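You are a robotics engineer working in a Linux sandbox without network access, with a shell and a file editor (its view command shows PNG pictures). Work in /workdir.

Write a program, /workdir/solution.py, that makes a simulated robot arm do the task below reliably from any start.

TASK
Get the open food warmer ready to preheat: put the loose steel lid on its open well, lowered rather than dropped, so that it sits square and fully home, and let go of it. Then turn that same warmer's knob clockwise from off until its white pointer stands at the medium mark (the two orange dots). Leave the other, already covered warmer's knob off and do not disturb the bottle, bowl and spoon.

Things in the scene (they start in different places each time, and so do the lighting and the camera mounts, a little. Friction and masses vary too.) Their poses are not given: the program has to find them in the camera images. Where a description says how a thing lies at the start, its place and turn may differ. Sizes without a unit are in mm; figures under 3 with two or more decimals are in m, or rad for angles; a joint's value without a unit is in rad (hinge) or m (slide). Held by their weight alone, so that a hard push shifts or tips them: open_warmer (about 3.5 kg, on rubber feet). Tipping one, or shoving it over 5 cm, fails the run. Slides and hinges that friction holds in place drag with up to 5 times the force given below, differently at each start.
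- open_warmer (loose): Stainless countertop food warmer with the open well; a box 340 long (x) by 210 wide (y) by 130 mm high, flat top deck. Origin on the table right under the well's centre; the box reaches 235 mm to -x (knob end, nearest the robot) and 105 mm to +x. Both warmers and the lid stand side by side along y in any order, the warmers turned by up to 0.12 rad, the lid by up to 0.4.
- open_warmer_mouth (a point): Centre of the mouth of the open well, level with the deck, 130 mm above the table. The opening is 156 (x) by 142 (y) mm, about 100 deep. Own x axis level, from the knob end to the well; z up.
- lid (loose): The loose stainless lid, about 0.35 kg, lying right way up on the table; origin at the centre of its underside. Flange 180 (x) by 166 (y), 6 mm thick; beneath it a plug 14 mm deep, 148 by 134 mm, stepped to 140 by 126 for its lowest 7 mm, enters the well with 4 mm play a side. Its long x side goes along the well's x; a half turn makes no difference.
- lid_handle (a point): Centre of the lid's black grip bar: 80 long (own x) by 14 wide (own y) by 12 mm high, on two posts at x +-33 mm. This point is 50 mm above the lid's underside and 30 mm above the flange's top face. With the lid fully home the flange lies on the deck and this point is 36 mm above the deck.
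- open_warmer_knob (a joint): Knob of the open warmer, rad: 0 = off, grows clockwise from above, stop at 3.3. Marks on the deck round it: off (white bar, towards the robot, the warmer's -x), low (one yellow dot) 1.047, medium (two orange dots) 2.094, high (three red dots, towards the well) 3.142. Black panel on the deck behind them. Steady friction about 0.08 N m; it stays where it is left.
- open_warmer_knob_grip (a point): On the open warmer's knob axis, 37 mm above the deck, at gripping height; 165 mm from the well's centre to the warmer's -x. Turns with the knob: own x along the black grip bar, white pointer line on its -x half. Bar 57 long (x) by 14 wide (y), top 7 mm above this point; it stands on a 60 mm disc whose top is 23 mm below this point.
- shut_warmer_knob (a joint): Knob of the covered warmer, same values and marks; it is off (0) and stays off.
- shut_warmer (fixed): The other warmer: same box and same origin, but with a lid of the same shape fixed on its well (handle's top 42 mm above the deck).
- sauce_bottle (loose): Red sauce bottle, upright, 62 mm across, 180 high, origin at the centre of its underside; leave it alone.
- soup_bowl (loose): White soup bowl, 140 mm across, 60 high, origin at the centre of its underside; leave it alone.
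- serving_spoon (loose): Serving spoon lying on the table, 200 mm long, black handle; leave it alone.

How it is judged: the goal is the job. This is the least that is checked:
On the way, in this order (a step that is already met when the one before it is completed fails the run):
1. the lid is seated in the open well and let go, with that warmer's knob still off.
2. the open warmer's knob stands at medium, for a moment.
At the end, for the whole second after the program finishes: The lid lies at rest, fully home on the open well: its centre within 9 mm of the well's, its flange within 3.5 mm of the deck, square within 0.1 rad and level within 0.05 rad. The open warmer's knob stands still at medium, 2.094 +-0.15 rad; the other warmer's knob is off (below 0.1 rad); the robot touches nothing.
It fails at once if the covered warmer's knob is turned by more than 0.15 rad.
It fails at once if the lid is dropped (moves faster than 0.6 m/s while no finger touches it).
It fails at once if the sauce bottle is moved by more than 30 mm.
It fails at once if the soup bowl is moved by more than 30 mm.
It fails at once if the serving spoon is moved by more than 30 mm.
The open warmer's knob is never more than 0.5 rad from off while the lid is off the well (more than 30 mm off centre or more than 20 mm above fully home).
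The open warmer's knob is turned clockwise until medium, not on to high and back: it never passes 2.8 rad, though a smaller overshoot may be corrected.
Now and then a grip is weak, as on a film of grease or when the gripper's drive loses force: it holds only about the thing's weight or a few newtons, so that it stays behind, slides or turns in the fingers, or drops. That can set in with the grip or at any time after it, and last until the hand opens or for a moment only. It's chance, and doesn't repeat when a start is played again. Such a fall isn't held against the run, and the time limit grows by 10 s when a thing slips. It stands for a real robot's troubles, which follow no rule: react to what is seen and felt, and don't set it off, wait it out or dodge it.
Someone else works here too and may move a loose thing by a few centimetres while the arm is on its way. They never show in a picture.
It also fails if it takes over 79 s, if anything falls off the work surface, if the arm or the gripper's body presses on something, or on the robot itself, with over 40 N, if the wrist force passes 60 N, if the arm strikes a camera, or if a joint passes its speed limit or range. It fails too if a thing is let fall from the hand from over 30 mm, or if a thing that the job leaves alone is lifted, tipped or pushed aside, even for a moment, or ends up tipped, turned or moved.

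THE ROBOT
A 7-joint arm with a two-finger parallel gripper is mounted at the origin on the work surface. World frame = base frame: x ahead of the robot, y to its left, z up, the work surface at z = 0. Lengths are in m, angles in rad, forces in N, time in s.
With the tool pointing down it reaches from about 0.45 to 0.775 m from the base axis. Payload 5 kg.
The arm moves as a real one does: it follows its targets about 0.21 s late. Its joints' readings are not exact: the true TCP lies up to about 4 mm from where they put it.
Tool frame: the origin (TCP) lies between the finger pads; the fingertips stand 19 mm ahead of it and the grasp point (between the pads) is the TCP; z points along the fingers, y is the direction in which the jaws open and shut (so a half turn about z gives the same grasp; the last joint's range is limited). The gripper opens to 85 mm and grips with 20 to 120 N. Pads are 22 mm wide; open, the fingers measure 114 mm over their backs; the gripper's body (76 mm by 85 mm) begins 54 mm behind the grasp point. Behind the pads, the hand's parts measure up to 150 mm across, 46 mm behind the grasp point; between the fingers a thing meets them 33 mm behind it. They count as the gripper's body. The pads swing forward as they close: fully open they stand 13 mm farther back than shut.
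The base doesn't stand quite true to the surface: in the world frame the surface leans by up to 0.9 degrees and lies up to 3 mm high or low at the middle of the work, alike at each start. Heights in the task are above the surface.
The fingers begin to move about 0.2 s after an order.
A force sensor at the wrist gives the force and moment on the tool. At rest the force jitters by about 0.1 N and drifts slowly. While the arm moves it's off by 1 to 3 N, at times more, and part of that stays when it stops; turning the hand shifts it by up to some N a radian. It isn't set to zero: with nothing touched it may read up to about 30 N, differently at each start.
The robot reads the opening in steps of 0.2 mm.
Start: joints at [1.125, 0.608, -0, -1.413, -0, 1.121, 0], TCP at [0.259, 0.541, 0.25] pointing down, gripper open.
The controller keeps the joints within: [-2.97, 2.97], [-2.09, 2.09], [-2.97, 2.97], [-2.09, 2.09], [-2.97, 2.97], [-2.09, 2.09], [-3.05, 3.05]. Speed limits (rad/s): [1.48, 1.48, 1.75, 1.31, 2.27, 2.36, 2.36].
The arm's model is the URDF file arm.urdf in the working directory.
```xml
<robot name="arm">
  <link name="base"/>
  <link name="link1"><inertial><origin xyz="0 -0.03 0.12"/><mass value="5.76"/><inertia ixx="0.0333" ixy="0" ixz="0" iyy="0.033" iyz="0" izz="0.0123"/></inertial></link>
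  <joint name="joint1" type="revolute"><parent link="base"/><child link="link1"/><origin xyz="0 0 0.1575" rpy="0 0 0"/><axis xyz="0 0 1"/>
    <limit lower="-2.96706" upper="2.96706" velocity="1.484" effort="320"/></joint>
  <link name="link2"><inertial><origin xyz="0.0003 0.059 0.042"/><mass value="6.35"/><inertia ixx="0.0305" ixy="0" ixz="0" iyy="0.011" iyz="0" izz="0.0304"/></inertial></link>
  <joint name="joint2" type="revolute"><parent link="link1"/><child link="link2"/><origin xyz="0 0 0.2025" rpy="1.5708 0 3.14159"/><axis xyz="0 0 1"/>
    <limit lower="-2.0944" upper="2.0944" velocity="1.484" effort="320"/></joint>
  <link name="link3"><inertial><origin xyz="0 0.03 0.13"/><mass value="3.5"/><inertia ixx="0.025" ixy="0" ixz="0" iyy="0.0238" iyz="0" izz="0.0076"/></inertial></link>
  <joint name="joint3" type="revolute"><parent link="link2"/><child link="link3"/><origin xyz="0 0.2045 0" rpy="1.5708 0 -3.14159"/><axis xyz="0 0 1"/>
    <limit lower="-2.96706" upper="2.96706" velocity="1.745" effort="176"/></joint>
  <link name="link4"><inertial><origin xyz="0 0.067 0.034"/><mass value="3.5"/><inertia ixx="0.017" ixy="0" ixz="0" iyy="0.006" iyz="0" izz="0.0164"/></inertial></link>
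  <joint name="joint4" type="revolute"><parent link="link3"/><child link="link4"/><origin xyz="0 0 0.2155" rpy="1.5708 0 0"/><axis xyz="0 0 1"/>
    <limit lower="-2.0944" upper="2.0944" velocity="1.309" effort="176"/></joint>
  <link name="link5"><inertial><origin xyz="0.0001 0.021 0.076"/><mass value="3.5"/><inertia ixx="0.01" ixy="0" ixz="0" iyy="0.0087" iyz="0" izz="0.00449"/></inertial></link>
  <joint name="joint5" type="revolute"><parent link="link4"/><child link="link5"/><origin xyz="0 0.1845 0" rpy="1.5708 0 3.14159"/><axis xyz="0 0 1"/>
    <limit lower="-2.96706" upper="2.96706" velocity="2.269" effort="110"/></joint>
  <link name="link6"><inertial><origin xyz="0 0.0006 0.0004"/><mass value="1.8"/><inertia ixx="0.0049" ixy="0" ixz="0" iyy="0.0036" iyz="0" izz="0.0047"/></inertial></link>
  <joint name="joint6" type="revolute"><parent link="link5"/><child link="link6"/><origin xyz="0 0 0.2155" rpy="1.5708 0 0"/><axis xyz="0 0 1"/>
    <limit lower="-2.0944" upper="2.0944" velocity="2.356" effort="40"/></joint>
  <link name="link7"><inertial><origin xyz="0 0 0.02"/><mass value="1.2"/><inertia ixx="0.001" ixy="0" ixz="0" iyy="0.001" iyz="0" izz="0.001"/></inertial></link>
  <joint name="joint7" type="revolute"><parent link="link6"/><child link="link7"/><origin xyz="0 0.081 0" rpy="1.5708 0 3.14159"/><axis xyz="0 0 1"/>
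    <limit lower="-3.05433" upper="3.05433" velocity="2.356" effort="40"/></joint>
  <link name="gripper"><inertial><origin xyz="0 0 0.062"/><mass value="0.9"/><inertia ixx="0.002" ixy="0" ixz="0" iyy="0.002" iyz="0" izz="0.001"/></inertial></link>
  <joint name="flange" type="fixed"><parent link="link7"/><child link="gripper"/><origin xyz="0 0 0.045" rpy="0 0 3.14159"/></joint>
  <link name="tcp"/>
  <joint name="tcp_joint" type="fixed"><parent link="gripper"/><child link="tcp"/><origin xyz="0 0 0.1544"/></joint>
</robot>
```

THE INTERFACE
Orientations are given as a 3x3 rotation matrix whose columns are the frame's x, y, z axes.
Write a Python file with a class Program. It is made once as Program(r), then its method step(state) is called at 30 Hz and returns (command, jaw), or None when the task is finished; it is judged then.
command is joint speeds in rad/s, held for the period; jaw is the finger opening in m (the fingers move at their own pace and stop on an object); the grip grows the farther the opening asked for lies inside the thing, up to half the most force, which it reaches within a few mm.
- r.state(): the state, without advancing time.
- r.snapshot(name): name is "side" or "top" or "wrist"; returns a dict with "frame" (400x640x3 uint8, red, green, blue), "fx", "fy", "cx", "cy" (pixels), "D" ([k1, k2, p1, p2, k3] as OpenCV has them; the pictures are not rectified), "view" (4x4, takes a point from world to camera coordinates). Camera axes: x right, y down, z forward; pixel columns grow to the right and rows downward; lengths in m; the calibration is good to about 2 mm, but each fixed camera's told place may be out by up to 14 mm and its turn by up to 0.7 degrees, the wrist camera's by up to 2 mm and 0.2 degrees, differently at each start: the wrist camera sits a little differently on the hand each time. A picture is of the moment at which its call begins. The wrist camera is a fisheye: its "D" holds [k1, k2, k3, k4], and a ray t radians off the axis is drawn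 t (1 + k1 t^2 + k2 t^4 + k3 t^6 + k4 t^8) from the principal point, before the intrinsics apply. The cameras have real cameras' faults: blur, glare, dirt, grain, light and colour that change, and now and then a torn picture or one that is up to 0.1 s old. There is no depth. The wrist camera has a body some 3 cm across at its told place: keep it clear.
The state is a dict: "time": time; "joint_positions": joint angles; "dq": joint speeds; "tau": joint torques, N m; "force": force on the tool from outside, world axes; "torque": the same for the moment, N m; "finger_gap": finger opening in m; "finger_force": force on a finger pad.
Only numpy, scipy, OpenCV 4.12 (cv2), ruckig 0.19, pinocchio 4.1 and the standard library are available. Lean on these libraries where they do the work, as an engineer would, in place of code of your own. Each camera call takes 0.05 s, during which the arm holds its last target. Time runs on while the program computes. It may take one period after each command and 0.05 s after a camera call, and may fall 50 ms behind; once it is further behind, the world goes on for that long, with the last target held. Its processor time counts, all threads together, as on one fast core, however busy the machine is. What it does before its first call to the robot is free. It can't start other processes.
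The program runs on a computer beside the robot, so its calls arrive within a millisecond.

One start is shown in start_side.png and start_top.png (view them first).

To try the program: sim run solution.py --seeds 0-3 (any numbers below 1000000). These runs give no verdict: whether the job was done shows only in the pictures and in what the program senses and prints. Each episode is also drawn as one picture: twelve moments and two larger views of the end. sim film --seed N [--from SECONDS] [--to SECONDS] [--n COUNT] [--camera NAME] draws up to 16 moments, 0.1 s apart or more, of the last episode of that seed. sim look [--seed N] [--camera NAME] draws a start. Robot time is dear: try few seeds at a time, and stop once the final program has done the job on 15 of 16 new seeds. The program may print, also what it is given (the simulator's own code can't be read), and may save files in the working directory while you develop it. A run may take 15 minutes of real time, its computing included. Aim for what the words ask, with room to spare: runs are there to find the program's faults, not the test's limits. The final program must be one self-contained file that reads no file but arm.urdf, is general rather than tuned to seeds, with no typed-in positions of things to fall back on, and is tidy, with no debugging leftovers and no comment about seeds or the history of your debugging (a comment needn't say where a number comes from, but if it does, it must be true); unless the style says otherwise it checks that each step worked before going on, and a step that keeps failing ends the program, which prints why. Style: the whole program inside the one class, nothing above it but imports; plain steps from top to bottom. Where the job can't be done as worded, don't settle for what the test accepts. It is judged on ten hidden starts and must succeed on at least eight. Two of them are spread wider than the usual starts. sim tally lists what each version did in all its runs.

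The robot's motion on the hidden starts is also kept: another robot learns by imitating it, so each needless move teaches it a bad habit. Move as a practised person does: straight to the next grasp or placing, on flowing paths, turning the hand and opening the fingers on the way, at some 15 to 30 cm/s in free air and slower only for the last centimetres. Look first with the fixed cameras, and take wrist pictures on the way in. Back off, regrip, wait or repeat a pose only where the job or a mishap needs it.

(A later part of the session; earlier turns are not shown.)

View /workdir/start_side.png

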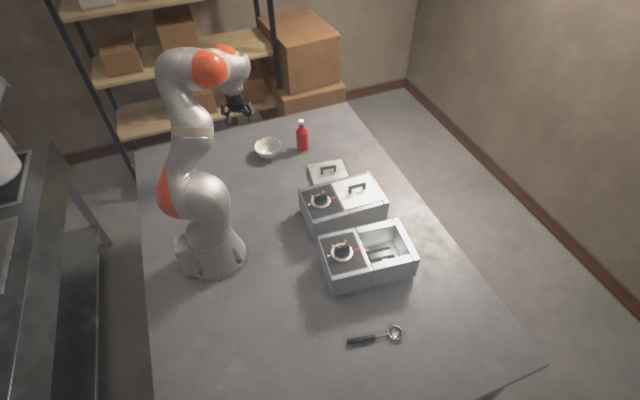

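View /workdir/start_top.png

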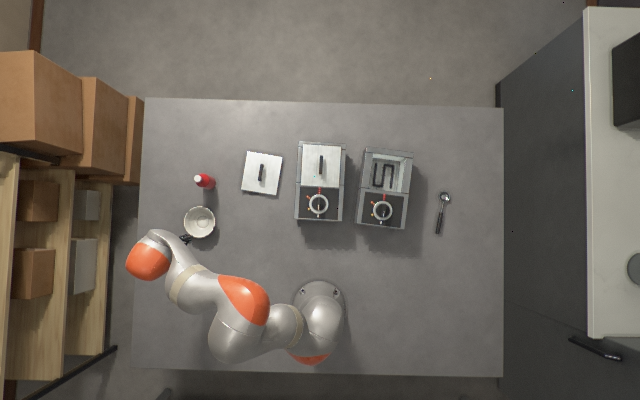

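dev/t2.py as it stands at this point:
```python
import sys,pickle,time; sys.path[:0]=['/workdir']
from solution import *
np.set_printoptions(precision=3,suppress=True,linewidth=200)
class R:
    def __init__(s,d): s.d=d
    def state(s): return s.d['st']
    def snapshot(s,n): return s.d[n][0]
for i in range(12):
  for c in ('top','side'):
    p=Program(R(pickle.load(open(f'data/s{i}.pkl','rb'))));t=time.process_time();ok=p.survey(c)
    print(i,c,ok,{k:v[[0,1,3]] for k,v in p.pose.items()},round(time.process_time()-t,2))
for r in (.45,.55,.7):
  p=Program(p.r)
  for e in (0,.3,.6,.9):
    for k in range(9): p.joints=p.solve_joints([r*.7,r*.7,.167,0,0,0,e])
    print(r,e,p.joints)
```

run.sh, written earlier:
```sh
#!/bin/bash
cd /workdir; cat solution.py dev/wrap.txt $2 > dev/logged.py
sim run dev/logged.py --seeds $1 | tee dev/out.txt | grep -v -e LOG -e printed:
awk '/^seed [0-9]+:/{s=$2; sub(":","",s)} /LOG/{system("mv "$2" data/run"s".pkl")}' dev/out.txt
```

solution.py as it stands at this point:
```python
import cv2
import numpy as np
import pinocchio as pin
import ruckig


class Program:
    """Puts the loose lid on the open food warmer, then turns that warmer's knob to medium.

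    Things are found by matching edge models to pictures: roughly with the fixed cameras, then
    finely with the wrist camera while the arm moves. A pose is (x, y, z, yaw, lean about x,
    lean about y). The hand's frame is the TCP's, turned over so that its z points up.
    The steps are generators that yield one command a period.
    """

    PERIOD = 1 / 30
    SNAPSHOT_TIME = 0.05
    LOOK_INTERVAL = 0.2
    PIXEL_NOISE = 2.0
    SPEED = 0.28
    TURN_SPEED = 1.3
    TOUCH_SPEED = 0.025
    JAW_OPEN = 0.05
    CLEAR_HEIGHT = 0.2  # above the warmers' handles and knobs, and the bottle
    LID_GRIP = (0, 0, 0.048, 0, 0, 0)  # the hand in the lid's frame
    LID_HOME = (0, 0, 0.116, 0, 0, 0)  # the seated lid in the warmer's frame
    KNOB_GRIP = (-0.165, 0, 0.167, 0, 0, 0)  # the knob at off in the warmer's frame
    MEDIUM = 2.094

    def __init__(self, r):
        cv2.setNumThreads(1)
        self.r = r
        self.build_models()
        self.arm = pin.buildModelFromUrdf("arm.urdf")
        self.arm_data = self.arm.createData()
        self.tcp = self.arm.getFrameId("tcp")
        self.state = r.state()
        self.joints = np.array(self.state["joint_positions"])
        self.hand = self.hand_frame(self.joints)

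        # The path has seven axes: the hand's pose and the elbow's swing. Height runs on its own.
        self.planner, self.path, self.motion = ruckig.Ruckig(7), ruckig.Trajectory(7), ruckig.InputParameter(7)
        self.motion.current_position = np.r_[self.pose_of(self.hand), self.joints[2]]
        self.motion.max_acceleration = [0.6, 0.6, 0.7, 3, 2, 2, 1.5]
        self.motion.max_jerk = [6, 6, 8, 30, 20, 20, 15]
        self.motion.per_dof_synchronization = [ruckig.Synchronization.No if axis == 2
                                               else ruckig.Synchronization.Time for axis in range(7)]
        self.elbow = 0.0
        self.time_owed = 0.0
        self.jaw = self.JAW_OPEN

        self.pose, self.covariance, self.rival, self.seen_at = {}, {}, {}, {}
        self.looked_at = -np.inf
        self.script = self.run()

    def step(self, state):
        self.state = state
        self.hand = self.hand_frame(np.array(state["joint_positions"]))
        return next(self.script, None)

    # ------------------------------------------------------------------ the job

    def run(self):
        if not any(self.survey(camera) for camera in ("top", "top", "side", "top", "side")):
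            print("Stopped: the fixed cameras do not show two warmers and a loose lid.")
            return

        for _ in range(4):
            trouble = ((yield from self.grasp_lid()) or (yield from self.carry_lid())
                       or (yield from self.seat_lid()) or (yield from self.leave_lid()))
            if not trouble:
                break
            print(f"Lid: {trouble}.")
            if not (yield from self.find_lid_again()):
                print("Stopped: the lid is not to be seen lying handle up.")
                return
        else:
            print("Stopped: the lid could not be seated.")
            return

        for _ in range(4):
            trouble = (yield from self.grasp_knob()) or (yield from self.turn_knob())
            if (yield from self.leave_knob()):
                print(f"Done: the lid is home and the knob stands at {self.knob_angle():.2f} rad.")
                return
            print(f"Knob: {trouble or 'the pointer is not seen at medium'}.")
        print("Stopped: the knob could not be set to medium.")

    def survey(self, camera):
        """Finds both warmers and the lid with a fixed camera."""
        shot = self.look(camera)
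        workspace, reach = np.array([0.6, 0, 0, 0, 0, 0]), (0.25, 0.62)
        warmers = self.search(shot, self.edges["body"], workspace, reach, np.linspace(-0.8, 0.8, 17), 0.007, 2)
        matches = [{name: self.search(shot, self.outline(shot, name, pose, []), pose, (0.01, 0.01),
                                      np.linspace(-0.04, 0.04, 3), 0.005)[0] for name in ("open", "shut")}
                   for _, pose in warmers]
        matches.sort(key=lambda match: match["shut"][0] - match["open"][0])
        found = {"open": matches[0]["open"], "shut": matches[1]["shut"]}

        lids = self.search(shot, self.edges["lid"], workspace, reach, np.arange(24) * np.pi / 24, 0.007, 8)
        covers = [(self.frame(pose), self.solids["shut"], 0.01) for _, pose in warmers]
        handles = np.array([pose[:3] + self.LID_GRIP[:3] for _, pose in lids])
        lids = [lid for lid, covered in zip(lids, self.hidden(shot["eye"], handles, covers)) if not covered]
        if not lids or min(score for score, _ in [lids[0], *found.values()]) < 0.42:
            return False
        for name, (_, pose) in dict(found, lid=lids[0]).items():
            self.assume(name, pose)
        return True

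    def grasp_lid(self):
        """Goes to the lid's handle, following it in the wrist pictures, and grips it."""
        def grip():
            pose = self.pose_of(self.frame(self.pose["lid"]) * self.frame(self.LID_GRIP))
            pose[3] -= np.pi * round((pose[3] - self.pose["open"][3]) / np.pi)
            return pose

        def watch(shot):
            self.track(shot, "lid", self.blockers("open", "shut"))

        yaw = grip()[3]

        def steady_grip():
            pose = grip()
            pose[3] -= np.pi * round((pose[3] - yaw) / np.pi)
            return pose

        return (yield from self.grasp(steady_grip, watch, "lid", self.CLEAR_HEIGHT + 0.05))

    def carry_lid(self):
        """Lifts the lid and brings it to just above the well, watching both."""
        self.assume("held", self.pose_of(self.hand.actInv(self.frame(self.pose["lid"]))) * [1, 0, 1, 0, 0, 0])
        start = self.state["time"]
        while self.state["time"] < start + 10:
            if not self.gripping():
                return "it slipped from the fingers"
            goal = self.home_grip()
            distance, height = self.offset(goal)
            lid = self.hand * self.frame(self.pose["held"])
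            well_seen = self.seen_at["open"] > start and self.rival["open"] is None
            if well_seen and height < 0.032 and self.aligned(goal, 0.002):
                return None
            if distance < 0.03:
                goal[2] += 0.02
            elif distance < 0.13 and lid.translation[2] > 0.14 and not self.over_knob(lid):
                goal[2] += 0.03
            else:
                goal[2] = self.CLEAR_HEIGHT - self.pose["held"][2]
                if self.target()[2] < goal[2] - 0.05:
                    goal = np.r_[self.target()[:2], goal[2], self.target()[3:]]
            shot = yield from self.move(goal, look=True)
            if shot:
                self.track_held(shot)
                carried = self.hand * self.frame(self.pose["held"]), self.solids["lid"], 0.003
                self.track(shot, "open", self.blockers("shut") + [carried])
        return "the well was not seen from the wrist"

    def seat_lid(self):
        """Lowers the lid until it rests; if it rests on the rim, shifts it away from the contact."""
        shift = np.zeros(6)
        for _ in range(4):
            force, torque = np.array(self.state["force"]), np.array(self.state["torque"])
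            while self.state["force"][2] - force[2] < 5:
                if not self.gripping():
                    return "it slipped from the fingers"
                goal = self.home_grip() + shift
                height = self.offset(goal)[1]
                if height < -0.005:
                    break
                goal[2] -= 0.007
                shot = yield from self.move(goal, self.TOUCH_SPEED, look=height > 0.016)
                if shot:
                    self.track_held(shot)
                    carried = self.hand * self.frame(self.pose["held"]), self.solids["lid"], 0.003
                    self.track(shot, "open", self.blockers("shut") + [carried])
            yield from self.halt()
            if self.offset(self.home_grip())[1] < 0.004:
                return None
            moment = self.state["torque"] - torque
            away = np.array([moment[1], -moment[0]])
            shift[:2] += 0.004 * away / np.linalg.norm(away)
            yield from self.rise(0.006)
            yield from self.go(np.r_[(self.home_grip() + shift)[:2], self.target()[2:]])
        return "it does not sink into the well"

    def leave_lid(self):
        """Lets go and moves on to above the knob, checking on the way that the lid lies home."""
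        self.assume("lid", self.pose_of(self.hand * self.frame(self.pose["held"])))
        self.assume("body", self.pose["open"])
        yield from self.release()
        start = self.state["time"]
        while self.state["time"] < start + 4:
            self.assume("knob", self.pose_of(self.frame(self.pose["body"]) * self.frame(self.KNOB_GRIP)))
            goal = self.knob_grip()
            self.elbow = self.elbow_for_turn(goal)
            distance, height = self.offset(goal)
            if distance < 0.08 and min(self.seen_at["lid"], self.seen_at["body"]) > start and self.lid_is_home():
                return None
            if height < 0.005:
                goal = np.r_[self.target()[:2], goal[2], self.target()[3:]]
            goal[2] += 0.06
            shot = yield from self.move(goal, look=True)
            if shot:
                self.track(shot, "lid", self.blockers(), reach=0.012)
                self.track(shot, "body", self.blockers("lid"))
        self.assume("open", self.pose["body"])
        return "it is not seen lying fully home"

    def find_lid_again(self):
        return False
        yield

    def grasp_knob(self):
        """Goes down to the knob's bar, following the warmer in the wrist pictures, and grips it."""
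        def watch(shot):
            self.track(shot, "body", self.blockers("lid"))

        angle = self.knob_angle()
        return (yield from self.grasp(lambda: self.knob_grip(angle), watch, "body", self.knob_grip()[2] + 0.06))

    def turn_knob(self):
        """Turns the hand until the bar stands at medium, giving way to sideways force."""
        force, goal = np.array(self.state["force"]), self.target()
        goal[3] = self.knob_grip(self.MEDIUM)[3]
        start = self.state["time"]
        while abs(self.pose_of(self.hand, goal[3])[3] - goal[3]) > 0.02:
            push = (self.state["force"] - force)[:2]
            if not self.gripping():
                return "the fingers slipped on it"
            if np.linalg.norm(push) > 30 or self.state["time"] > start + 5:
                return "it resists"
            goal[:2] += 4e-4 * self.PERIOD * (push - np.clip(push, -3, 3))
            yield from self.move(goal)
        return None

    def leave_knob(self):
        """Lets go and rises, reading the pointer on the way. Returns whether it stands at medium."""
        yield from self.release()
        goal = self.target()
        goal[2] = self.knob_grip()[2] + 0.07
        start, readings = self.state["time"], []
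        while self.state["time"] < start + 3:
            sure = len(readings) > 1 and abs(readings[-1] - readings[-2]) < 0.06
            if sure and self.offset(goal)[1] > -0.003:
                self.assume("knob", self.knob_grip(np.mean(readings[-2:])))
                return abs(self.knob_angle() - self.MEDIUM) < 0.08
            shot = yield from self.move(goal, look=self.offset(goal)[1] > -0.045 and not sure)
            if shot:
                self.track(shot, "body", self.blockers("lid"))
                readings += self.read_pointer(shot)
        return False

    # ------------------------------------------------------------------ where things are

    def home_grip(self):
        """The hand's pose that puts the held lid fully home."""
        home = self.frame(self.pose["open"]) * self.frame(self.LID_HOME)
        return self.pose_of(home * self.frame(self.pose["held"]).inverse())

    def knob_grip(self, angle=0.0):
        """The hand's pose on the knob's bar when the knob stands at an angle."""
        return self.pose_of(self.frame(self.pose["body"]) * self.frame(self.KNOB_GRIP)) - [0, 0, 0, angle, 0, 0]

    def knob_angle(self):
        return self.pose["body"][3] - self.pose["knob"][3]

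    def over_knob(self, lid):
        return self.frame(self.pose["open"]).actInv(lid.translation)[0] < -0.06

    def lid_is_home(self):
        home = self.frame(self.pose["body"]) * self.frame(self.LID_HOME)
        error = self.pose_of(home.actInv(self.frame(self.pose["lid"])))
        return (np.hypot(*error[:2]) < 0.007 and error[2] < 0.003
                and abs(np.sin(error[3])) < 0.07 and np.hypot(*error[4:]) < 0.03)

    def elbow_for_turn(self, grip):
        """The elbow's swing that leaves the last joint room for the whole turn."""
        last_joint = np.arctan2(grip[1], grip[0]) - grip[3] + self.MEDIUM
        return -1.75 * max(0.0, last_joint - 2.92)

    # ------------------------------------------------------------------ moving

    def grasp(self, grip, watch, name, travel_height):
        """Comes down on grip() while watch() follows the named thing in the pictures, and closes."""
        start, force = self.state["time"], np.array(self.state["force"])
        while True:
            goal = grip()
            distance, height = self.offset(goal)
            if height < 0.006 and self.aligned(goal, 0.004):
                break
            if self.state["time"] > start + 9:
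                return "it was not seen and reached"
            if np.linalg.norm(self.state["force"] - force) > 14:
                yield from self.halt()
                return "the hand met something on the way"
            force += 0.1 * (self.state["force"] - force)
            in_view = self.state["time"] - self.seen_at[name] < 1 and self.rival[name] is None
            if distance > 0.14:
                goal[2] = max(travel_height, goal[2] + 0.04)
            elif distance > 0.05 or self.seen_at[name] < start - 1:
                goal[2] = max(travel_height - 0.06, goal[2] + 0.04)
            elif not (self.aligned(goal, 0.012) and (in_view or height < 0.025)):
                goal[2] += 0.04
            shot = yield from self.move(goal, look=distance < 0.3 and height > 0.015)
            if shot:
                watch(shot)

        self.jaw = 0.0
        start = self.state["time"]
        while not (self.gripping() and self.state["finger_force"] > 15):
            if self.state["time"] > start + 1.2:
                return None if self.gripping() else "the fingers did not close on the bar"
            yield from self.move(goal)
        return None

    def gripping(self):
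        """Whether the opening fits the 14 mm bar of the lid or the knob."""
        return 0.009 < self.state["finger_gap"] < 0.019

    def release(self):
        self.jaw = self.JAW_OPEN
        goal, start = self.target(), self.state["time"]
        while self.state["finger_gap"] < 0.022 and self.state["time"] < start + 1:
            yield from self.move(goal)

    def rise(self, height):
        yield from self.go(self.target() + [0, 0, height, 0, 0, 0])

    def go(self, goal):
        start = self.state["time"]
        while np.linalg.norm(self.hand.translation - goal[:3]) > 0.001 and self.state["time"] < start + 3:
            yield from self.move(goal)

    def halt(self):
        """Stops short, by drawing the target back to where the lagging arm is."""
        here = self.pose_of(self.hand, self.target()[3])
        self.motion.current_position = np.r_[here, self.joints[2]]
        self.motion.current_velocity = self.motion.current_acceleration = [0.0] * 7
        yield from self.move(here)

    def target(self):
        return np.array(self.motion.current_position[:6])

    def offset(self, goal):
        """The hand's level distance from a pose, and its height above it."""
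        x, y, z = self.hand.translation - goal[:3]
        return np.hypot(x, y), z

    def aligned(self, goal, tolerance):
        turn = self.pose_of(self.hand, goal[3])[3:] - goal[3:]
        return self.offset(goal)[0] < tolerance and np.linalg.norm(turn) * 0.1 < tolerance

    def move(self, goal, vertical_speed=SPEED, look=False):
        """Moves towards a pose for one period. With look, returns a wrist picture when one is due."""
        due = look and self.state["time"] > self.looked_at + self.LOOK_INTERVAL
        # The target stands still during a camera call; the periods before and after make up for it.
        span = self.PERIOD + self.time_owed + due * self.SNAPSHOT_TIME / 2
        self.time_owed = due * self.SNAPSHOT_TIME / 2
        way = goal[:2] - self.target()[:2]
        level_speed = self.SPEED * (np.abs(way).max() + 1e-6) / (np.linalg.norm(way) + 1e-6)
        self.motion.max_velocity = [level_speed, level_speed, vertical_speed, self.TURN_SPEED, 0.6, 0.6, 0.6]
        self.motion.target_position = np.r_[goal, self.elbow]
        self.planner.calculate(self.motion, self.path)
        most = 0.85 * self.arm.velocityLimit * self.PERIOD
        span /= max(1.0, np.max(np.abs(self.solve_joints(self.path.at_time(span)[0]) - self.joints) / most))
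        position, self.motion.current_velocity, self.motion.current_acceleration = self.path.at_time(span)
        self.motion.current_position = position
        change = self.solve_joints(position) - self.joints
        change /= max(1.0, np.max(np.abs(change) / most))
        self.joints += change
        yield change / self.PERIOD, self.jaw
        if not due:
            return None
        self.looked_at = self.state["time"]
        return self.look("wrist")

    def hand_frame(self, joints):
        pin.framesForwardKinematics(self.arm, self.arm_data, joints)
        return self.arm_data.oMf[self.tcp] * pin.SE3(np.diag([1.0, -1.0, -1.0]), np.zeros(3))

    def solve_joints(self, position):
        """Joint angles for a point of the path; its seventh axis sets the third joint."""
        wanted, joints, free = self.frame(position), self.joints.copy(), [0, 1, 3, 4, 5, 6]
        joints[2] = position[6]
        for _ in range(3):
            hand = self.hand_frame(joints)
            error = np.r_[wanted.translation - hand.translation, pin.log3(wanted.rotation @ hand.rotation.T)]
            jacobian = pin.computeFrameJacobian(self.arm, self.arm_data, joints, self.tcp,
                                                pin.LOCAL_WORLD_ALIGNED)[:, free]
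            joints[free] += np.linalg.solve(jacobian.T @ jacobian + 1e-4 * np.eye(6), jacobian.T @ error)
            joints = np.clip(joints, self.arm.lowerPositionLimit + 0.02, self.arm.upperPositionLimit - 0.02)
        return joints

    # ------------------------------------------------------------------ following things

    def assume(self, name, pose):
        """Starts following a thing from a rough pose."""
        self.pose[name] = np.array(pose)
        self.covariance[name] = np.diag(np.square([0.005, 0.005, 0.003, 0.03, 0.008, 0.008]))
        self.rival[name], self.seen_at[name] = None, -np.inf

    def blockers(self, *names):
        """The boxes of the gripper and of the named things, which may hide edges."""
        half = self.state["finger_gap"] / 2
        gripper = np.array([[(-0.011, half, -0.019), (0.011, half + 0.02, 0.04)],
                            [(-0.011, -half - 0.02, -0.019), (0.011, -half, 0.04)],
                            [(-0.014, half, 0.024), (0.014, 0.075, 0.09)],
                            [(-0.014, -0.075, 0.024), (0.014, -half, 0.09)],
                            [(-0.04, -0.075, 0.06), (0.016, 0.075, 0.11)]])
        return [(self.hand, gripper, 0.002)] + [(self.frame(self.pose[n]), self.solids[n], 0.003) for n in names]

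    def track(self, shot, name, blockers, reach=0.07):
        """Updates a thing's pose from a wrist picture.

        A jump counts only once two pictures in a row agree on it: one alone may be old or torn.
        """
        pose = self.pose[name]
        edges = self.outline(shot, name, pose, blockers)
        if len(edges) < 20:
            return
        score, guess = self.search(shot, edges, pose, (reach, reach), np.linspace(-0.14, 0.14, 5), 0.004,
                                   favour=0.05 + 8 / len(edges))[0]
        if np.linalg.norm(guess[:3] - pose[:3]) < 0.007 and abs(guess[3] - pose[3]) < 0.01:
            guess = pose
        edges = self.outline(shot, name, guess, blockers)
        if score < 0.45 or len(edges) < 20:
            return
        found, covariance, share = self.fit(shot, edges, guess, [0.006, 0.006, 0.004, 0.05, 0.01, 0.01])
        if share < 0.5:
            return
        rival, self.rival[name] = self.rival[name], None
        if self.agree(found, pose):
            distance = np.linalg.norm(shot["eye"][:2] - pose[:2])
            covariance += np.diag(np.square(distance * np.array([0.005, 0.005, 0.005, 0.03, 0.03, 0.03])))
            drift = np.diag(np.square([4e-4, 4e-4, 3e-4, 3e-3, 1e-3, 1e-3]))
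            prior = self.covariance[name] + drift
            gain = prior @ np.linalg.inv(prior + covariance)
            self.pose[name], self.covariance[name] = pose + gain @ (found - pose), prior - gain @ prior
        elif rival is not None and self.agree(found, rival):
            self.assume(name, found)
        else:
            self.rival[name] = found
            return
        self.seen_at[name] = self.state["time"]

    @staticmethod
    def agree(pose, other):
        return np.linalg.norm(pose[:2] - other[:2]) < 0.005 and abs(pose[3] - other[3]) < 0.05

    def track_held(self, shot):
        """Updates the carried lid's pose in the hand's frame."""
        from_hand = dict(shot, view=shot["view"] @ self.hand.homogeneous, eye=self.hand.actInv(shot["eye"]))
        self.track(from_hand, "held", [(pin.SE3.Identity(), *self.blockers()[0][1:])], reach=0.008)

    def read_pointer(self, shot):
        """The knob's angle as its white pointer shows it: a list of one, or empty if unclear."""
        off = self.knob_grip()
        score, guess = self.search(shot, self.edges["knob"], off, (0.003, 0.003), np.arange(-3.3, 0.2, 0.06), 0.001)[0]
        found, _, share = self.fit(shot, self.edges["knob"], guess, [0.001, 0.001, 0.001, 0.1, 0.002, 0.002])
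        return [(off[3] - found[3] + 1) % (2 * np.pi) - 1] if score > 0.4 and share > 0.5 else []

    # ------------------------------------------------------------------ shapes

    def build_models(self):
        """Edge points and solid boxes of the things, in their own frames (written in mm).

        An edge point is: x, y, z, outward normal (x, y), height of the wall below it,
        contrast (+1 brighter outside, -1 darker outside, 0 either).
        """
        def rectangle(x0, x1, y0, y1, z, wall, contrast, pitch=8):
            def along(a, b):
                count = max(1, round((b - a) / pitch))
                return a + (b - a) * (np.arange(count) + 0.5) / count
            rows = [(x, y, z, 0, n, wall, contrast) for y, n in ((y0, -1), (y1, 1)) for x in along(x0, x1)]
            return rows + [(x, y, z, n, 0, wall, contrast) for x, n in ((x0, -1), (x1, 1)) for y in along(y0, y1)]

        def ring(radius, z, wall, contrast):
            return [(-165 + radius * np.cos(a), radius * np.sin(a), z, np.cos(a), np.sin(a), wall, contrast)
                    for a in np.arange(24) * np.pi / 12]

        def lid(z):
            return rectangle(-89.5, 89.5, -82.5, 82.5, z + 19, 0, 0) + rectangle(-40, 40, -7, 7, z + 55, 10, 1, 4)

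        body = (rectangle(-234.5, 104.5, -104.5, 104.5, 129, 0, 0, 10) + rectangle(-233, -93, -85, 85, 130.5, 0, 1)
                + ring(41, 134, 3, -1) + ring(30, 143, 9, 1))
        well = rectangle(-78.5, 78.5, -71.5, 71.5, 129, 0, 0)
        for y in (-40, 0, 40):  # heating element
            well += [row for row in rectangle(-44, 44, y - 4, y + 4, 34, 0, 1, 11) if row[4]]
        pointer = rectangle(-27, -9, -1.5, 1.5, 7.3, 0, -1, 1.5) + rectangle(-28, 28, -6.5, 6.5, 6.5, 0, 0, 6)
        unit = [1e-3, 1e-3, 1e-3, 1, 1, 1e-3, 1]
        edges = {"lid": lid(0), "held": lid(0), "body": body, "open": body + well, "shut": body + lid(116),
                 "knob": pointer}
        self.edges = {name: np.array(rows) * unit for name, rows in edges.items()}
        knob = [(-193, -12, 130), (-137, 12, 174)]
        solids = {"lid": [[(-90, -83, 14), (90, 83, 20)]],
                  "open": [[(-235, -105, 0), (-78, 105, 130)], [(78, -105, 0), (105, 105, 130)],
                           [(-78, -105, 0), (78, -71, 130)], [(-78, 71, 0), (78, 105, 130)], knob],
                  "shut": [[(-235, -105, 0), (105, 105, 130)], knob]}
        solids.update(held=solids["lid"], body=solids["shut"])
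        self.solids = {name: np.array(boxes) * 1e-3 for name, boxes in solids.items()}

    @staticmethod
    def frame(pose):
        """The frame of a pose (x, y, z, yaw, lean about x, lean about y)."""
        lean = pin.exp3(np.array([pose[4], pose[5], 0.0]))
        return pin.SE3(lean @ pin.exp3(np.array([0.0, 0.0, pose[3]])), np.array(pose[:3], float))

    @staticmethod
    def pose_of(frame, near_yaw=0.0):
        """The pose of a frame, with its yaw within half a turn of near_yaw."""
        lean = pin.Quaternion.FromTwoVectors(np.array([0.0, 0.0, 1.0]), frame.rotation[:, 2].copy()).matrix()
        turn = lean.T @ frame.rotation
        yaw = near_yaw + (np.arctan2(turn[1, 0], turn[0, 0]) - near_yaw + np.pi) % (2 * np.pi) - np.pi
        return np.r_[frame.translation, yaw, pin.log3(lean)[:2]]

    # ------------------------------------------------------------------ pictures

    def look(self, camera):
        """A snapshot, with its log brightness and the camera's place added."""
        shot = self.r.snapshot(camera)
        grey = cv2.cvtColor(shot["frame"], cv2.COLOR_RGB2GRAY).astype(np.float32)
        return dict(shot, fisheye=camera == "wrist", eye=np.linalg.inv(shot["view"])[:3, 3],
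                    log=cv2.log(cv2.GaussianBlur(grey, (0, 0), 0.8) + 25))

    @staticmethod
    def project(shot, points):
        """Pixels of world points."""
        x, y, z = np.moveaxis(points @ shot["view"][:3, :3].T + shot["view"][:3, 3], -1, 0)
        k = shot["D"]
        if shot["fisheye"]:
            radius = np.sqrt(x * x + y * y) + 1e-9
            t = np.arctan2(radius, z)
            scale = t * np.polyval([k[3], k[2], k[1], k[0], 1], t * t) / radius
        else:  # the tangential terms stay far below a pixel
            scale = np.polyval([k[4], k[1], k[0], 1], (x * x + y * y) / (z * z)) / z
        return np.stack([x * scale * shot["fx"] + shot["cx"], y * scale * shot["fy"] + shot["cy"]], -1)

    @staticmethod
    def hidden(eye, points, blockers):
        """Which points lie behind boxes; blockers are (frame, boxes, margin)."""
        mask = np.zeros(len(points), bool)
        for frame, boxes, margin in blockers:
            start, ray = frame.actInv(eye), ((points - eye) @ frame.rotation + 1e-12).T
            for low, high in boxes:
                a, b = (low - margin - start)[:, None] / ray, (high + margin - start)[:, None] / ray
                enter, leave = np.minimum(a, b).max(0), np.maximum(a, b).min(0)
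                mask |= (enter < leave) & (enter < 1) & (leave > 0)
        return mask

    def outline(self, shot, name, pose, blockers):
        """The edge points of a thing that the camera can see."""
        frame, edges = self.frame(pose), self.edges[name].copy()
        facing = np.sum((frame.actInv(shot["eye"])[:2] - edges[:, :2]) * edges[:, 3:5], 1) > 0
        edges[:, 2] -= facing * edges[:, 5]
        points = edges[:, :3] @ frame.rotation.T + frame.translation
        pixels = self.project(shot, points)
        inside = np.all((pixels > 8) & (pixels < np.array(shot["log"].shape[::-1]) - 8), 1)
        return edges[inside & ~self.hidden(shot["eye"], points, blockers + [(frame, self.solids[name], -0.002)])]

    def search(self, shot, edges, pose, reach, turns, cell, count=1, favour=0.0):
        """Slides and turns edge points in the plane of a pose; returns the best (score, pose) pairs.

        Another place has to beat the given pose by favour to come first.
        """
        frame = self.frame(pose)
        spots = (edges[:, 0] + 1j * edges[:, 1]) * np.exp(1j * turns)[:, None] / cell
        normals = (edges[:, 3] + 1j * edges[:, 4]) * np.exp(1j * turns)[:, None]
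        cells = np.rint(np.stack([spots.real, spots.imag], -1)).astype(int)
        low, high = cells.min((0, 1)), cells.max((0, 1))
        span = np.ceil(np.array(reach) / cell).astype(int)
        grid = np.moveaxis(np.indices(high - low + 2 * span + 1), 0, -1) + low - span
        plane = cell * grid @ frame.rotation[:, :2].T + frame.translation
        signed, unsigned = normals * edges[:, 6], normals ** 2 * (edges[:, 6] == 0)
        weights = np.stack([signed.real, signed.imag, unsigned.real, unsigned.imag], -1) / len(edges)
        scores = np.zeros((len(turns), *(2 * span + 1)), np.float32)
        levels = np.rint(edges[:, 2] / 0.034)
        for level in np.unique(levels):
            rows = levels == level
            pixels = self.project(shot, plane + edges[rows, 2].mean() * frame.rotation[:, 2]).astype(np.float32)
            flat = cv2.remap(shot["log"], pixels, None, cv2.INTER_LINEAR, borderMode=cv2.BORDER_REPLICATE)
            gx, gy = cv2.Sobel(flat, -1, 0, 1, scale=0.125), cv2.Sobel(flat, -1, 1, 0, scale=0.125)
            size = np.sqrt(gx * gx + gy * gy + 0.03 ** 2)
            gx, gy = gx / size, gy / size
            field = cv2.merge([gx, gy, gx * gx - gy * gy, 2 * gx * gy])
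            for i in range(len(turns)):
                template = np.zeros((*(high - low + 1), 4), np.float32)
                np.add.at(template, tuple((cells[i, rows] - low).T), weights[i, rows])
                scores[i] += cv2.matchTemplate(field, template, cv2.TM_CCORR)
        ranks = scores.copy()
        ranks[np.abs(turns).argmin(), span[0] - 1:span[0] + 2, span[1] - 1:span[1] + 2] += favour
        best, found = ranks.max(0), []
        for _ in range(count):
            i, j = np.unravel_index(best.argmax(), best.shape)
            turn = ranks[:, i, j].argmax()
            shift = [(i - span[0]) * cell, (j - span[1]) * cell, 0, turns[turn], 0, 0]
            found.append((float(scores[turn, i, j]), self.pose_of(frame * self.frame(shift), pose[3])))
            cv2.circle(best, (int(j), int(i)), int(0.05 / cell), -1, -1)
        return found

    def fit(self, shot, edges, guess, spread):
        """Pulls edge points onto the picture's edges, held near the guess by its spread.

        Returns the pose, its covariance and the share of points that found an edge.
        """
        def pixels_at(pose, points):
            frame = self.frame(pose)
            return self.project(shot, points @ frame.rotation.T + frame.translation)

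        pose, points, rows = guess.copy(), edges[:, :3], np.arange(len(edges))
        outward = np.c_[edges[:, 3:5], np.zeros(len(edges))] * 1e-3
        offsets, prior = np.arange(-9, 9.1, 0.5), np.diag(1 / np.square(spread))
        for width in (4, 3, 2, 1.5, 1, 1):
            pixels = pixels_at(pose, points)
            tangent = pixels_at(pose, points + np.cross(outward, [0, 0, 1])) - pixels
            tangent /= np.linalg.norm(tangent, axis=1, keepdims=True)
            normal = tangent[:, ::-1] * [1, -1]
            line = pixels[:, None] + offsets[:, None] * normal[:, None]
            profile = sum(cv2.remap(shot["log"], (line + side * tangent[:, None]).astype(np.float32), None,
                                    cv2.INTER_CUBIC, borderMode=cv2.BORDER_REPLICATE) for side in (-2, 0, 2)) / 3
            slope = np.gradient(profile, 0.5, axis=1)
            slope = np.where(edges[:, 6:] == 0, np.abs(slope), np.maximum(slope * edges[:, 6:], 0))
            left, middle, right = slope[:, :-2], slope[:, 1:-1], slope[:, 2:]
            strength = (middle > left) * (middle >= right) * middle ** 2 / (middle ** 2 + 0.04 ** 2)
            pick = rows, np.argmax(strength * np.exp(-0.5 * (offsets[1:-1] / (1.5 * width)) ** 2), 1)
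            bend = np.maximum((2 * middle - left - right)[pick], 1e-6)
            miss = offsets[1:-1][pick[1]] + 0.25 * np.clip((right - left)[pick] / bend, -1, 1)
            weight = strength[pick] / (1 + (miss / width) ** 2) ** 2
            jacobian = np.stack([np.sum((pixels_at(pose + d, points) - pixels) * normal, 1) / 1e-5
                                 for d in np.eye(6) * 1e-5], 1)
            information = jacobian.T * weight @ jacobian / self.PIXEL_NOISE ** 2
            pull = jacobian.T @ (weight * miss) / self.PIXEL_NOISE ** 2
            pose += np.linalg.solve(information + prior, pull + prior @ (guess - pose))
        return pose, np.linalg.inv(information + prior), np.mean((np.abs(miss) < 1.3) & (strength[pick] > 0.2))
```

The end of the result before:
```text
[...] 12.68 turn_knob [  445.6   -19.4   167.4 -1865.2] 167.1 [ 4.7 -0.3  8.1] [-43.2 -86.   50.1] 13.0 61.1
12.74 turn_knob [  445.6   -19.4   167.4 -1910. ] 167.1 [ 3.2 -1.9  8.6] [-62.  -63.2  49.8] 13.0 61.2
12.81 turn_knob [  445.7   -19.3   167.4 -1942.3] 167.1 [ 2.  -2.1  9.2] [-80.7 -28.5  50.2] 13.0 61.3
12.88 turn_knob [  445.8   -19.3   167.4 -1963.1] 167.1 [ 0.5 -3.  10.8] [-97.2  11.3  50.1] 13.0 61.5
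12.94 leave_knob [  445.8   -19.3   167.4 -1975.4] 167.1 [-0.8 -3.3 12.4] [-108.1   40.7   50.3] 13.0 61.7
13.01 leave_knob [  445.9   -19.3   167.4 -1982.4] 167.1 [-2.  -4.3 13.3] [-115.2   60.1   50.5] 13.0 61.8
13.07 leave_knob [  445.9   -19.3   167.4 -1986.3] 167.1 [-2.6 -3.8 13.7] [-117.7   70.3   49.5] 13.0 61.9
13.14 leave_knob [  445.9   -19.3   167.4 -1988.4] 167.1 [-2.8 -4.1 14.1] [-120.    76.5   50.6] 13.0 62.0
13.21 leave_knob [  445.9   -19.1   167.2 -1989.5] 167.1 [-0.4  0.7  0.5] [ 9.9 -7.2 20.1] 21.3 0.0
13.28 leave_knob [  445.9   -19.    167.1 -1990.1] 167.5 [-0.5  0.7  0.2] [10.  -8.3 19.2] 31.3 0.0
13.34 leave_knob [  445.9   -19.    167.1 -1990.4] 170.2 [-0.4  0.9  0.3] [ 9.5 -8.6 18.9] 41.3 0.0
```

```bash
cd /workdir; cat > dev/ed.py <<'E'
import re
class Ed:
    def __init__(s): s.t=open('/workdir/solution.py').read()
    def rep(s,a,b):
        assert s.t.count(a)==1,(s.t.count(a),a); s.t=s.t.replace(a,b)
    def fn(s,name,new):
        m=re.search(r'    def %s\(.*?(?=\n    (def |@|# ---)|\Z)'%name,s.t,re.S); assert m,name
        s.t=s.t[:m.start()]+(new.strip('\n')+'\n' if new else '')+s.t[m.end()+(not new):]
    def save(s): open('/workdir/solution.py','w').write(s.t)
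E
cat > dev/e1.py <<'E'
from ed import Ed
e=Ed()
e.rep("    TOUCH_SPEED = 0.025\n","    ENTRY_SPEED = 0.02\n    TOUCH_SPEED = 0.007\n")
e.rep('''        for _ in range(4):
            trouble = ((yield from self.grasp_lid()) or (yield from self.carry_lid())
                       or (yield from self.seat_lid()) or (yield from self.leave_lid()))
''','''        for _ in range(5):
            trouble = None if self.gripping() else (yield from self.grasp_lid())
            trouble = trouble or (yield from self.carry_lid())
            trouble = trouble or (yield from self.seat_lid())
            trouble = trouble or (yield from self.leave_lid())
''')
e.rep('''            if not (yield from self.find_lid_again()):''','''            if self.gripping():
                yield from self.find_well_again()
            elif not (yield from self.find_lid_again()):''')
e.fn('grasp_lid','''
    def grasp_lid(self):
        """Goes to the lid's handle, following it in the wrist pictures, and grips it."""
        def watch(shot):
            self.track(shot, "lid", self.blockers("open", "shut"))
            if self.hand.translation[2] > 0.16:
                self.track(shot, "open", self.blockers("shut", "lid"))

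        # Of the two ways round, take the one that needs less turning to match the well.
        self.pose["lid"][3] -= np.pi * round((self.pose["lid"][3] - self.pose["open"][3]) / np.pi)
        trouble = yield from self.grasp(self.lid_grip, watch, "lid", self.CLEAR_HEIGHT + 0.05)
        held = self.pose_of(self.hand.actInv(self.frame(self.pose["lid"])))
        self.assume("held", held * [1, 0, 1, 0, 0, 1])  # the pads centre and square the bar
        return trouble
''')
e.fn('carry_lid','''
    def carry_lid(self):
        """Lifts the lid and brings it to just above the well, watching both."""
        start = self.state["time"]
        while self.state["time"] < start + 6.5:
            if not self.gripping():
                return "it slipped from the fingers"
            goal = self.home_grip()
            distance, height = self.offset(goal)
            if self.seen_at["open"] > 0 and height < 0.032 and self.aligned(goal, 0.003):
                return None
            if distance < 0.09:
                goal[2] += 0.021
            else:
                goal[2] = self.CLEAR_HEIGHT - self.pose["held"][2]
                if self.target()[2] < goal[2] - 0.05:
                    goal = self.target(height=goal[2])
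            shot = yield from self.move(goal, look=True)
            if shot:
                self.watch_lid_and_well(shot)
        return "the well was not seen and reached"
''')
e.fn('seat_lid','''
    def seat_lid(self):
        """Lowers the lid until it rests; if its plug's step rests on the rim, shifts it off that side."""
        shift = np.zeros(6)
        for _ in range(3):
            force, torque = np.array(self.state["force"]), np.array(self.state["torque"])
            while self.state["force"][2] - force[2] < 3:
                if not self.gripping():
                    return "it slipped from the fingers"
                force += 0.03 * (self.state["force"] - force)
                goal = self.home_grip() + shift
                height = self.offset(goal)[1]
                if height < -0.005:
                    break
                speed = self.ENTRY_SPEED if self.target()[2] > goal[2] + 0.004 else self.TOUCH_SPEED
                shot = yield from self.move(self.above(goal, -0.007), speed, look=height > 0.014)
                if shot:
                    self.watch_lid_and_well(shot)
            yield from self.halt()
            height = self.offset(self.home_grip())[1]
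            if height < 0.004:
                return None
            if height > 0.011:
                break
            moment = self.state["torque"] - torque
            away = np.array([moment[1], -moment[0]])
            shift[:2] += 0.004 * away / np.linalg.norm(away)
            yield from self.go(self.above(self.home_grip() + shift, height + 0.004))
        return "it does not sink into the well"
''')
e.fn('leave_lid','''
    def leave_lid(self):
        """Lets go and moves on to above the knob, checking on the way that the lid lies home."""
        self.assume("lid", self.pose_of(self.hand * self.frame(self.pose["held"])))
        self.assume("body", self.pose["open"])
        yield from self.release()
        start = self.state["time"]
        while self.state["time"] < start + 2.5:
            goal = self.above(self.knob_grip(), 0.06)
            both_seen = min(self.seen_at["lid"], self.seen_at["body"]) > start
            if self.offset(goal)[0] < 0.08 and both_seen and self.lid_is_home():
                return None
            if self.target()[2] < goal[2] - 0.04:
                goal = self.target(height=goal[2])
            else:
                self.elbow = self.elbow_for_turn(goal)
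            shot = yield from self.move(goal, look=True)
            if shot:
                self.track(shot, "lid", self.blockers())
                self.track(shot, "body", self.blockers("lid"))
        self.pose["open"] = self.pose["body"]
        return "it is not seen lying fully home"
''')
e.fn('find_lid_again','''
    def find_well_again(self):
        """Draws the held lid up and back, so that the wrist camera sees past it into the well."""
        height = self.CLEAR_HEIGHT - self.pose["held"][2]
        view = np.r_[self.knob_grip()[:2], height, self.knob_grip()[3:]]
        start = self.state["time"]
        while self.gripping() and self.offset(view)[0] > 0.003 and self.state["time"] < start + 5:
            goal = view if self.target()[2] > height - 0.03 else self.target(height=height)
            shot = yield from self.move(goal, look=True)
            if shot:
                self.watch_lid_and_well(shot)

    def find_lid_again(self):
        """Opens the hand and looks down for the lid, which may lie tilted or on a warmer."""
        self.jaw = self.JAW_OPEN
        last = self.pose["lid"]
        for rise in (0.0, 0.03, 0.06):
            view = np.r_[last[:2], min(last[2] + 0.15, 0.28) + rise, last[3], 0, 0]
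            if self.hand.translation[2] < self.CLEAR_HEIGHT and self.offset(view)[0] > 0.02:
                yield from self.go(self.target(height=view[2]), 0.04)
            yield from self.go(view, 0.003)
            if self.locate_fallen_lid(self.look("wrist"), last):
                return True
        return False
''')
e.rep('''        angle = self.knob_angle()
        return (yield from self.grasp(lambda: self.knob_grip(angle), watch, "body", self.knob_grip()[2] + 0.06))''','''        travel_height = self.knob_grip()[2] + 0.05
        return (yield from self.grasp(lambda: self.knob_grip(self.knob_angle), watch, "body", travel_height))''')
e.rep("{self.knob_angle():.2f}","{self.knob_angle:.2f}")
e.rep("        self.looked_at = -np.inf\n","        self.looked_at = -np.inf\n        self.knob_angle = 0.0\n")
e.fn('leave_knob','''
    def leave_knob(self):
        """Lets go and rises, reading the pointer on the way. Returns whether it stands at medium."""
        yield from self.release()
        goal = self.target(height=self.knob_grip()[2] + 0.065)
        self.knob_angle = self.knob_grip()[3] - goal[3]
        start, readings = self.state["time"], []
        while self.state["time"] < start + 3:
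            sure = len(readings) > 1 and abs(readings[-1] - readings[-2]) < 0.06
            if sure and self.offset(goal)[1] > -0.003:
                self.knob_angle = np.mean(readings[-2:])
                return abs(self.knob_angle - self.MEDIUM) < 0.08
            shot = yield from self.move(goal, look=self.offset(goal)[1] > -0.05 and not sure)
            if shot:
                self.track(shot, "body", self.blockers("lid"))
                readings += self.read_pointer(shot)
        return False
''')
e.fn('knob_angle','');e.fn('over_knob','')
e.rep('''    def home_grip(self):''','''    def lid_grip(self):
        """The hand's pose on the lying lid's handle."""
        return self.above(self.pose["lid"], self.HANDLE_HEIGHT)

    def home_grip(self):''')
e.rep("    LID_GRIP = (0, 0, 0.048, 0, 0, 0)  # the hand in the lid's frame\n","    HANDLE_HEIGHT = 0.048  # where the lid is gripped, above its underside\n")
e.rep("pose[:3] + self.LID_GRIP[:3]","self.above(pose, self.HANDLE_HEIGHT)[:3]")
e.fn('grasp','''
    def grasp(self, grip, watch, name, travel_height):
        """Comes down on grip() while watch() follows the named thing in the pictures, and closes."""
        start, force = self.state["time"], np.array(self.state["force"])
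        while True:
            goal = grip()
            distance, height = self.offset(goal)
            if height < 0.008 and self.aligned(goal, 0.004):
                break
            if self.state["time"] > start + 8:
                return "it was not seen and reached"
            if np.linalg.norm(self.state["force"] - force) > 14:
                yield from self.halt()
                return "the hand met something on the way"
            force += 0.1 * (self.state["force"] - force)
            in_view = self.state["time"] - self.seen_at[name] < 1 and self.rival[name] is None
            if distance > 0.12:
                goal = self.above(goal, 0.04)
                goal[2] = max(goal[2], travel_height)
            elif distance > 0.06 or self.seen_at[name] < 0:
                goal = self.above(goal, max(0.04, travel_height - 0.06 - goal[2]))
            elif not (self.aligned(goal, 0.006 + 0.5 * max(height, 0)) and (in_view or height < 0.025)):
                goal = self.above(goal, 0.04)
            shot = yield from self.move(goal, look=distance < 0.35 and height > 0.015)
            if shot:
                watch(shot)

        self.jaw = 0.0
        start = self.state["time"]
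        while not (self.gripping() and self.state["finger_force"] > 15):
            if self.state["time"] > start + 1:
                return None if self.gripping() else "the fingers did not close on the bar"
            yield from self.move(goal)
        return None
''')
e.fn('rise','')
e.fn('go','''
    def go(self, goal, tolerance=0.001):
        start = self.state["time"]
        while np.linalg.norm(self.hand.translation - goal[:3]) > tolerance and self.state["time"] < start + 3:
            yield from self.move(goal)
''')
e.fn('target','''
    def target(self, height=None):
        """The pose that the arm is following, or the pose straight over it at a height."""
        pose = np.array(self.motion.current_position[:6])
        return pose if height is None else np.r_[pose[:2], height, pose[3:]]

    def above(self, pose, height):
        """A pose moved along its own z."""
        return np.r_[self.frame(pose).act(np.array([0.0, 0.0, height])), pose[3:]]
''')
e.fn('offset','''
    def offset(self, goal):
        """The hand's distance from a pose's z axis, and its height along that axis."""
        x, y, z = self.frame(goal).actInv(self.hand.translation)
        return np.hypot(x, y), z
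''')
e.rep('''        score, guess = self.search(shot, edges, pose, (reach, reach), np.linspace(-0.14, 0.14, 5), 0.004,
                                   favour=0.05 + 8 / len(edges))[0]
''','''        reach = reach if len(edges) > 55 else 0.008
        score, guess = self.search(shot, edges, pose, (reach, reach), np.linspace(-0.28, 0.28, 9), 0.004,
                                   favour=0.05 + 8 / len(edges), blockers=blockers)[0]
''')
e.rep("if score < 0.45 or len","if score < 0.4 or len")
e.fn('track_held','''
    def watch_lid_and_well(self, shot):
        """Updates the carried lid's pose in the hand's frame, and the open warmer's pose."""
        from_hand = dict(shot, view=shot["view"] @ self.hand.homogeneous, eye=self.hand.actInv(shot["eye"]))
        self.track(from_hand, "held", [(pin.SE3.Identity(), *self.blockers()[0][1:])], reach=0.012)
        self.pose["lid"] = self.pose_of(self.hand * self.frame(self.pose["held"]))
        if self.hand.translation[2] > 0.16:
            self.track(shot, "open", self.blockers("shut", "lid"))
''')
e.fn('read_pointer','''
    def locate_fallen_lid(self, shot, last):
        """Looks near its last pose for the lid: flat on the table first, then at other heights and leans."""
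        self.track(shot, "shut", self.blockers("open"))
        fixed_lid = self.above(self.pose["shut"], self.LID_HOME[2])
        blockers = self.blockers("open", "shut")
        leans = [(0, 0)] + [(size * np.cos(way), size * np.sin(way))
                            for size in (0.3, 0.6, 0.9) for way in np.arange(8) * np.pi / 4]
        flat = [np.r_[last[:2], 0, last[3], 0, 0]]
        tilted = [np.r_[last[:2], z, last[3], lean] for z in np.arange(0, 0.19, 0.03) for lean in leans]
        for planes, needed in ((flat, 0.75), (tilted, 0.55)):
            guesses = [self.search(shot, self.edges["lid"][::2], plane, (0.15, 0.15), np.arange(-12, 12) * np.pi / 24,
                                   0.006, blockers=blockers[:1])[0] for plane in planes]
            best = needed, None
            for _, pose in sorted(guesses, key=lambda guess: -guess[0])[:20]:
                for _ in range(3):
                    edges = self.outline(shot, "lid", pose, blockers[:1])
                    if len(edges) < 60:
                        break
                    pose, _, share = self.fit(shot, edges, pose, [0.02, 0.02, 0.02, 0.2, 0.2, 0.2])
                else:
                    score = (share + self.search(shot, edges, pose, (0, 0), np.zeros(1), 0.003)[0][0]) / 2
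                    apart = np.abs(pose - fixed_lid)
                    if score > best[0] and (max(apart[:2]) > 0.05 or apart[2] > 0.02):
                        best = score, pose
            if best[1] is not None:
                self.assume("lid", best[1])
                self.seen_at["lid"] = self.state["time"]
                return True
        return False

    def read_pointer(self, shot):
        """The knob's angle as its white pointer shows it: a list of one, or empty if unclear."""
        off, edges = self.knob_grip(), self.edges["knob"]
        score, guess = self.search(shot, edges, off, (0.004, 0.004), np.arange(-3.3, 0.2, 0.04), 0.001)[0]
        found, _, share = self.fit(shot, edges, guess, [0.003, 0.003, 0.001, 0.1, 0.002, 0.002])
        return [off[3] - found[3]] if score > 0.4 and share > 0.5 else []
''')
e.fn('search','''
    def search(self, shot, edges, pose, reach, turns, cell, count=1, favour=0.0, blockers=()):
        """Slides and turns edge points in the plane of a pose; returns the best (score, pose) pairs.

        Another place has to beat the given pose by favour to come first.
        """
        frame = self.frame(pose)
        spots = (edges[:, 0] + 1j * edges[:, 1]) * np.exp(1j * turns)[:, None] / cell
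        cells = np.rint(np.stack([spots.real, spots.imag], -1)).astype(int)
        span = np.ceil(np.array(reach) / cell).astype(int)
        # Edges of either contrast are compared at twice their angle.
        either = (edges[:, 6] == 0).astype(int)
        normals = (edges[:, 3] + 1j * edges[:, 4]) * np.exp(1j * turns)[:, None]
        normals = np.where(either, normals ** 2, normals * edges[:, 6]) / len(edges)
        weights = np.stack([normals.real, normals.imag], -1).astype(np.float32)

        scores = np.zeros((len(turns), *(2 * span + 1)), np.float32)
        levels = np.rint(edges[:, 2] / 0.034)
        for level in np.unique(levels):
            rows = levels == level
            low, high = cells[:, rows].min((0, 1)) - 1, cells[:, rows].max((0, 1)) + 1
            grid = np.moveaxis(np.indices(high - low + 2 * span + 1), 0, -1) + low - span
            plane = cell * grid @ frame.rotation[:, :2].T + self.above(pose, edges[rows, 2].mean())[:3]
            flat = cv2.remap(shot["log"], self.project(shot, plane).astype(np.float32), None, cv2.INTER_LINEAR,
                             borderMode=cv2.BORDER_REPLICATE)
            gx, gy = cv2.Sobel(flat, -1, 0, 1, scale=0.125), cv2.Sobel(flat, -1, 1, 0, scale=0.125)
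            visible = ~self.hidden(shot["eye"], plane.reshape(-1, 3), blockers).reshape(flat.shape)
            scale = visible / np.sqrt(gx * gx + gy * gy + 0.03 ** 2)
            gx, gy = gx * scale, gy * scale
            field = np.array([[gx, gy], [gx * gx - gy * gy, 2 * gx * gy]])
            windows = np.lib.stride_tricks.sliding_window_view(field, scores.shape[1:], (2, 3))
            for turn in range(len(turns)):
                i, j = (cells[turn, rows] - low).T
                scores[turn] += np.einsum("pc,pcij->ij", weights[turn, rows], windows[either[rows], :, i, j])

        ranks = scores.copy()
        ranks[np.abs(turns).argmin(), span[0] - 1:span[0] + 2, span[1] - 1:span[1] + 2] += favour
        best, found = ranks.max(0), []
        for _ in range(count):
            i, j = np.unravel_index(best.argmax(), best.shape)
            turn = ranks[:, i, j].argmax()
            shift = [(i - span[0]) * cell, (j - span[1]) * cell, 0, turns[turn], 0, 0]
            found.append((float(scores[turn, i, j]), self.pose_of(frame * self.frame(shift), pose[3] + turns[turn])))
            cv2.circle(best, (int(j), int(i)), int(0.05 / cell), -1, -1)
        return found
''')
e.rep("((points - eye) @ frame.rotation + 1e-12).T","frame.rotation.T @ (points - eye).T + 1e-12")
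e.save()
E
python3 dev/e1.py && OPENBLAS_NUM_THREADS=1 python3 dev/t2.py | grep top && time dev/run.sh 2-5
```

```text
0 top True {'open': array([ 0.514, -0.381, -0.1  ]), 'shut': array([ 0.663, -0.1  ,  0.04 ]), 'lid': array([0.607, 0.154, 0.916])} 0.26
1 top True {'open': array([0.6  , 0.021, 0.1  ]), 'shut': array([ 0.6  , -0.264, -0.04 ]), 'lid': array([0.607, 0.315, 0.   ])} 0.27
2 top True {'open': array([ 0.6  ,  0.394, -0.1  ]), 'shut': array([0.624, 0.12 , 0.16 ]), 'lid': array([ 0.53 , -0.182,  0.916])} 0.26
3 top True {'open': array([ 0.605, -0.014,  0.04 ]), 'shut': array([ 0.628, -0.297, -0.04 ]), 'lid': array([0.6  , 0.259, 0.   ])} 0.25
4 top True {'open': array([ 0.586,  0.254, -0.14 ]), 'shut': array([ 0.612, -0.014,  0.1  ]), 'lid': array([ 0.551, -0.35 ,  3.011])} 0.25
5 top True {'open': array([ 0.608, -0.361, -0.06 ]), 'shut': array([ 0.618,  0.198, -0.36 ]), 'lid': array([ 0.642, -0.119,  2.749])} 0.28
6 top True {'open': array([ 0.607, -0.287, -0.04 ]), 'shut': array([0.565, 0.369, 0.04 ]), 'lid': array([ 0.593, -0.021,  2.749])} 0.25
7 top True {'open': array([ 0.549, -0.395, -0.04 ]), 'shut': array([ 0.614, -0.07 ,  0.06 ]), 'lid': array([0.565, 0.259, 1.309])} 0.24
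8 top True {'open': array([0.523, 0.254, 0.06 ]), 'shut': array([ 0.485, -0.335, -0.2  ]), 'lid': array([ 0.572, -0.098,  1.702])} 0.27
9 top True {'open': array([ 0.691, -0.215,  0.06 ]), 'shut': array([ 0.677,  0.065, -0.14 ]), 'lid': array([0.649, 0.35 , 0.916])} 0.22
10 top True {'open': array([ 0.586, -0.168, -0.1  ]), 'shut': array([ 0.707,  0.064, -0.16 ]), 'lid': array([0.628, 0.35 , 3.011])} 0.22
11 top True {'open': array([ 0.551,  0.273, -0.1  ]), 'shut': array([ 0.549, -0.417, -0.5  ]), 'lid': array([ 0.572, -0.049,  0.393])} 0.23
seed 2: stopped at 4.18 s: the force at the wrist passed 60 N (4.18 s, 0.08 s of it while the program computed)
  peaks (forces smoothed over 0.04 s; joint_speed as a share of its limit): {'wrist_N': 69.69, 'joint_speed': 0.45}; upsets: ['lid was moved 19 mm at 3.6 s']
    0.0 grasp_lid; 
seed 3: ran (17.52 s, 0.09 s of it while the program computed)
  peaks (forces smoothed over 0.04 s; joint_speed as a share of its limit): {'wrist_N': 19.21, 'joint_speed': 0.6}; upsets: ['lid was moved 25 mm at 1.5 s']
    0.0 grasp_lid; 3.5 carry_lid; 6.4 seat_lid; 10.0 leave_lid; 11.5 grasp_knob; 12.7 turn_knob; 15.0 leave_knob; Done: the lid is home and the knob stands at 2.05 rad.
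    16.2 ; 
seed 4: ran (18.51 s, 0.07 s of it while the program computed)
  peaks (forces smoothed over 0.04 s; joint_speed as a share of its limit): {'wrist_N': 42.23, 'joint_speed': 0.57}
    0.0 grasp_lid; 5.4 carry_lid; 9.2 seat_lid; 11.0 leave_lid; 12.4 grasp_knob; 13.7 turn_knob; 16.0 leave_knob; Done: the lid is home and the knob stands at 2.07 rad.
    17.2 ; 
seed 5: ran (16.5 s, 0.08 s of it while the program computed)
  peaks (forces smoothed over 0.04 s; joint_speed as a share of its limit): {'wrist_N': 18.97, 'joint_speed': 0.64}
    0.0 grasp_lid; 4.7 carry_lid; 7.3 seat_lid; 9.0 leave_lid; 10.5 grasp_knob; 11.7 turn_knob; 14.0 leave_knob; Done: the lid is home and the knob stands at 2.09 rad.
    15.2 ; 
seed 2 drawn, picture: /workdir/pics/film_18_2.png
seed 3 drawn, picture: /workdir/pics/film_18_3.png
seed 4 drawn, picture: /workdir/pics/film_18_4.png
seed 5 drawn, picture: /workdir/pics/film_18_5.png
4 run

real	0m43.119s
user	0m0.066s
sys	0m0.027s
```

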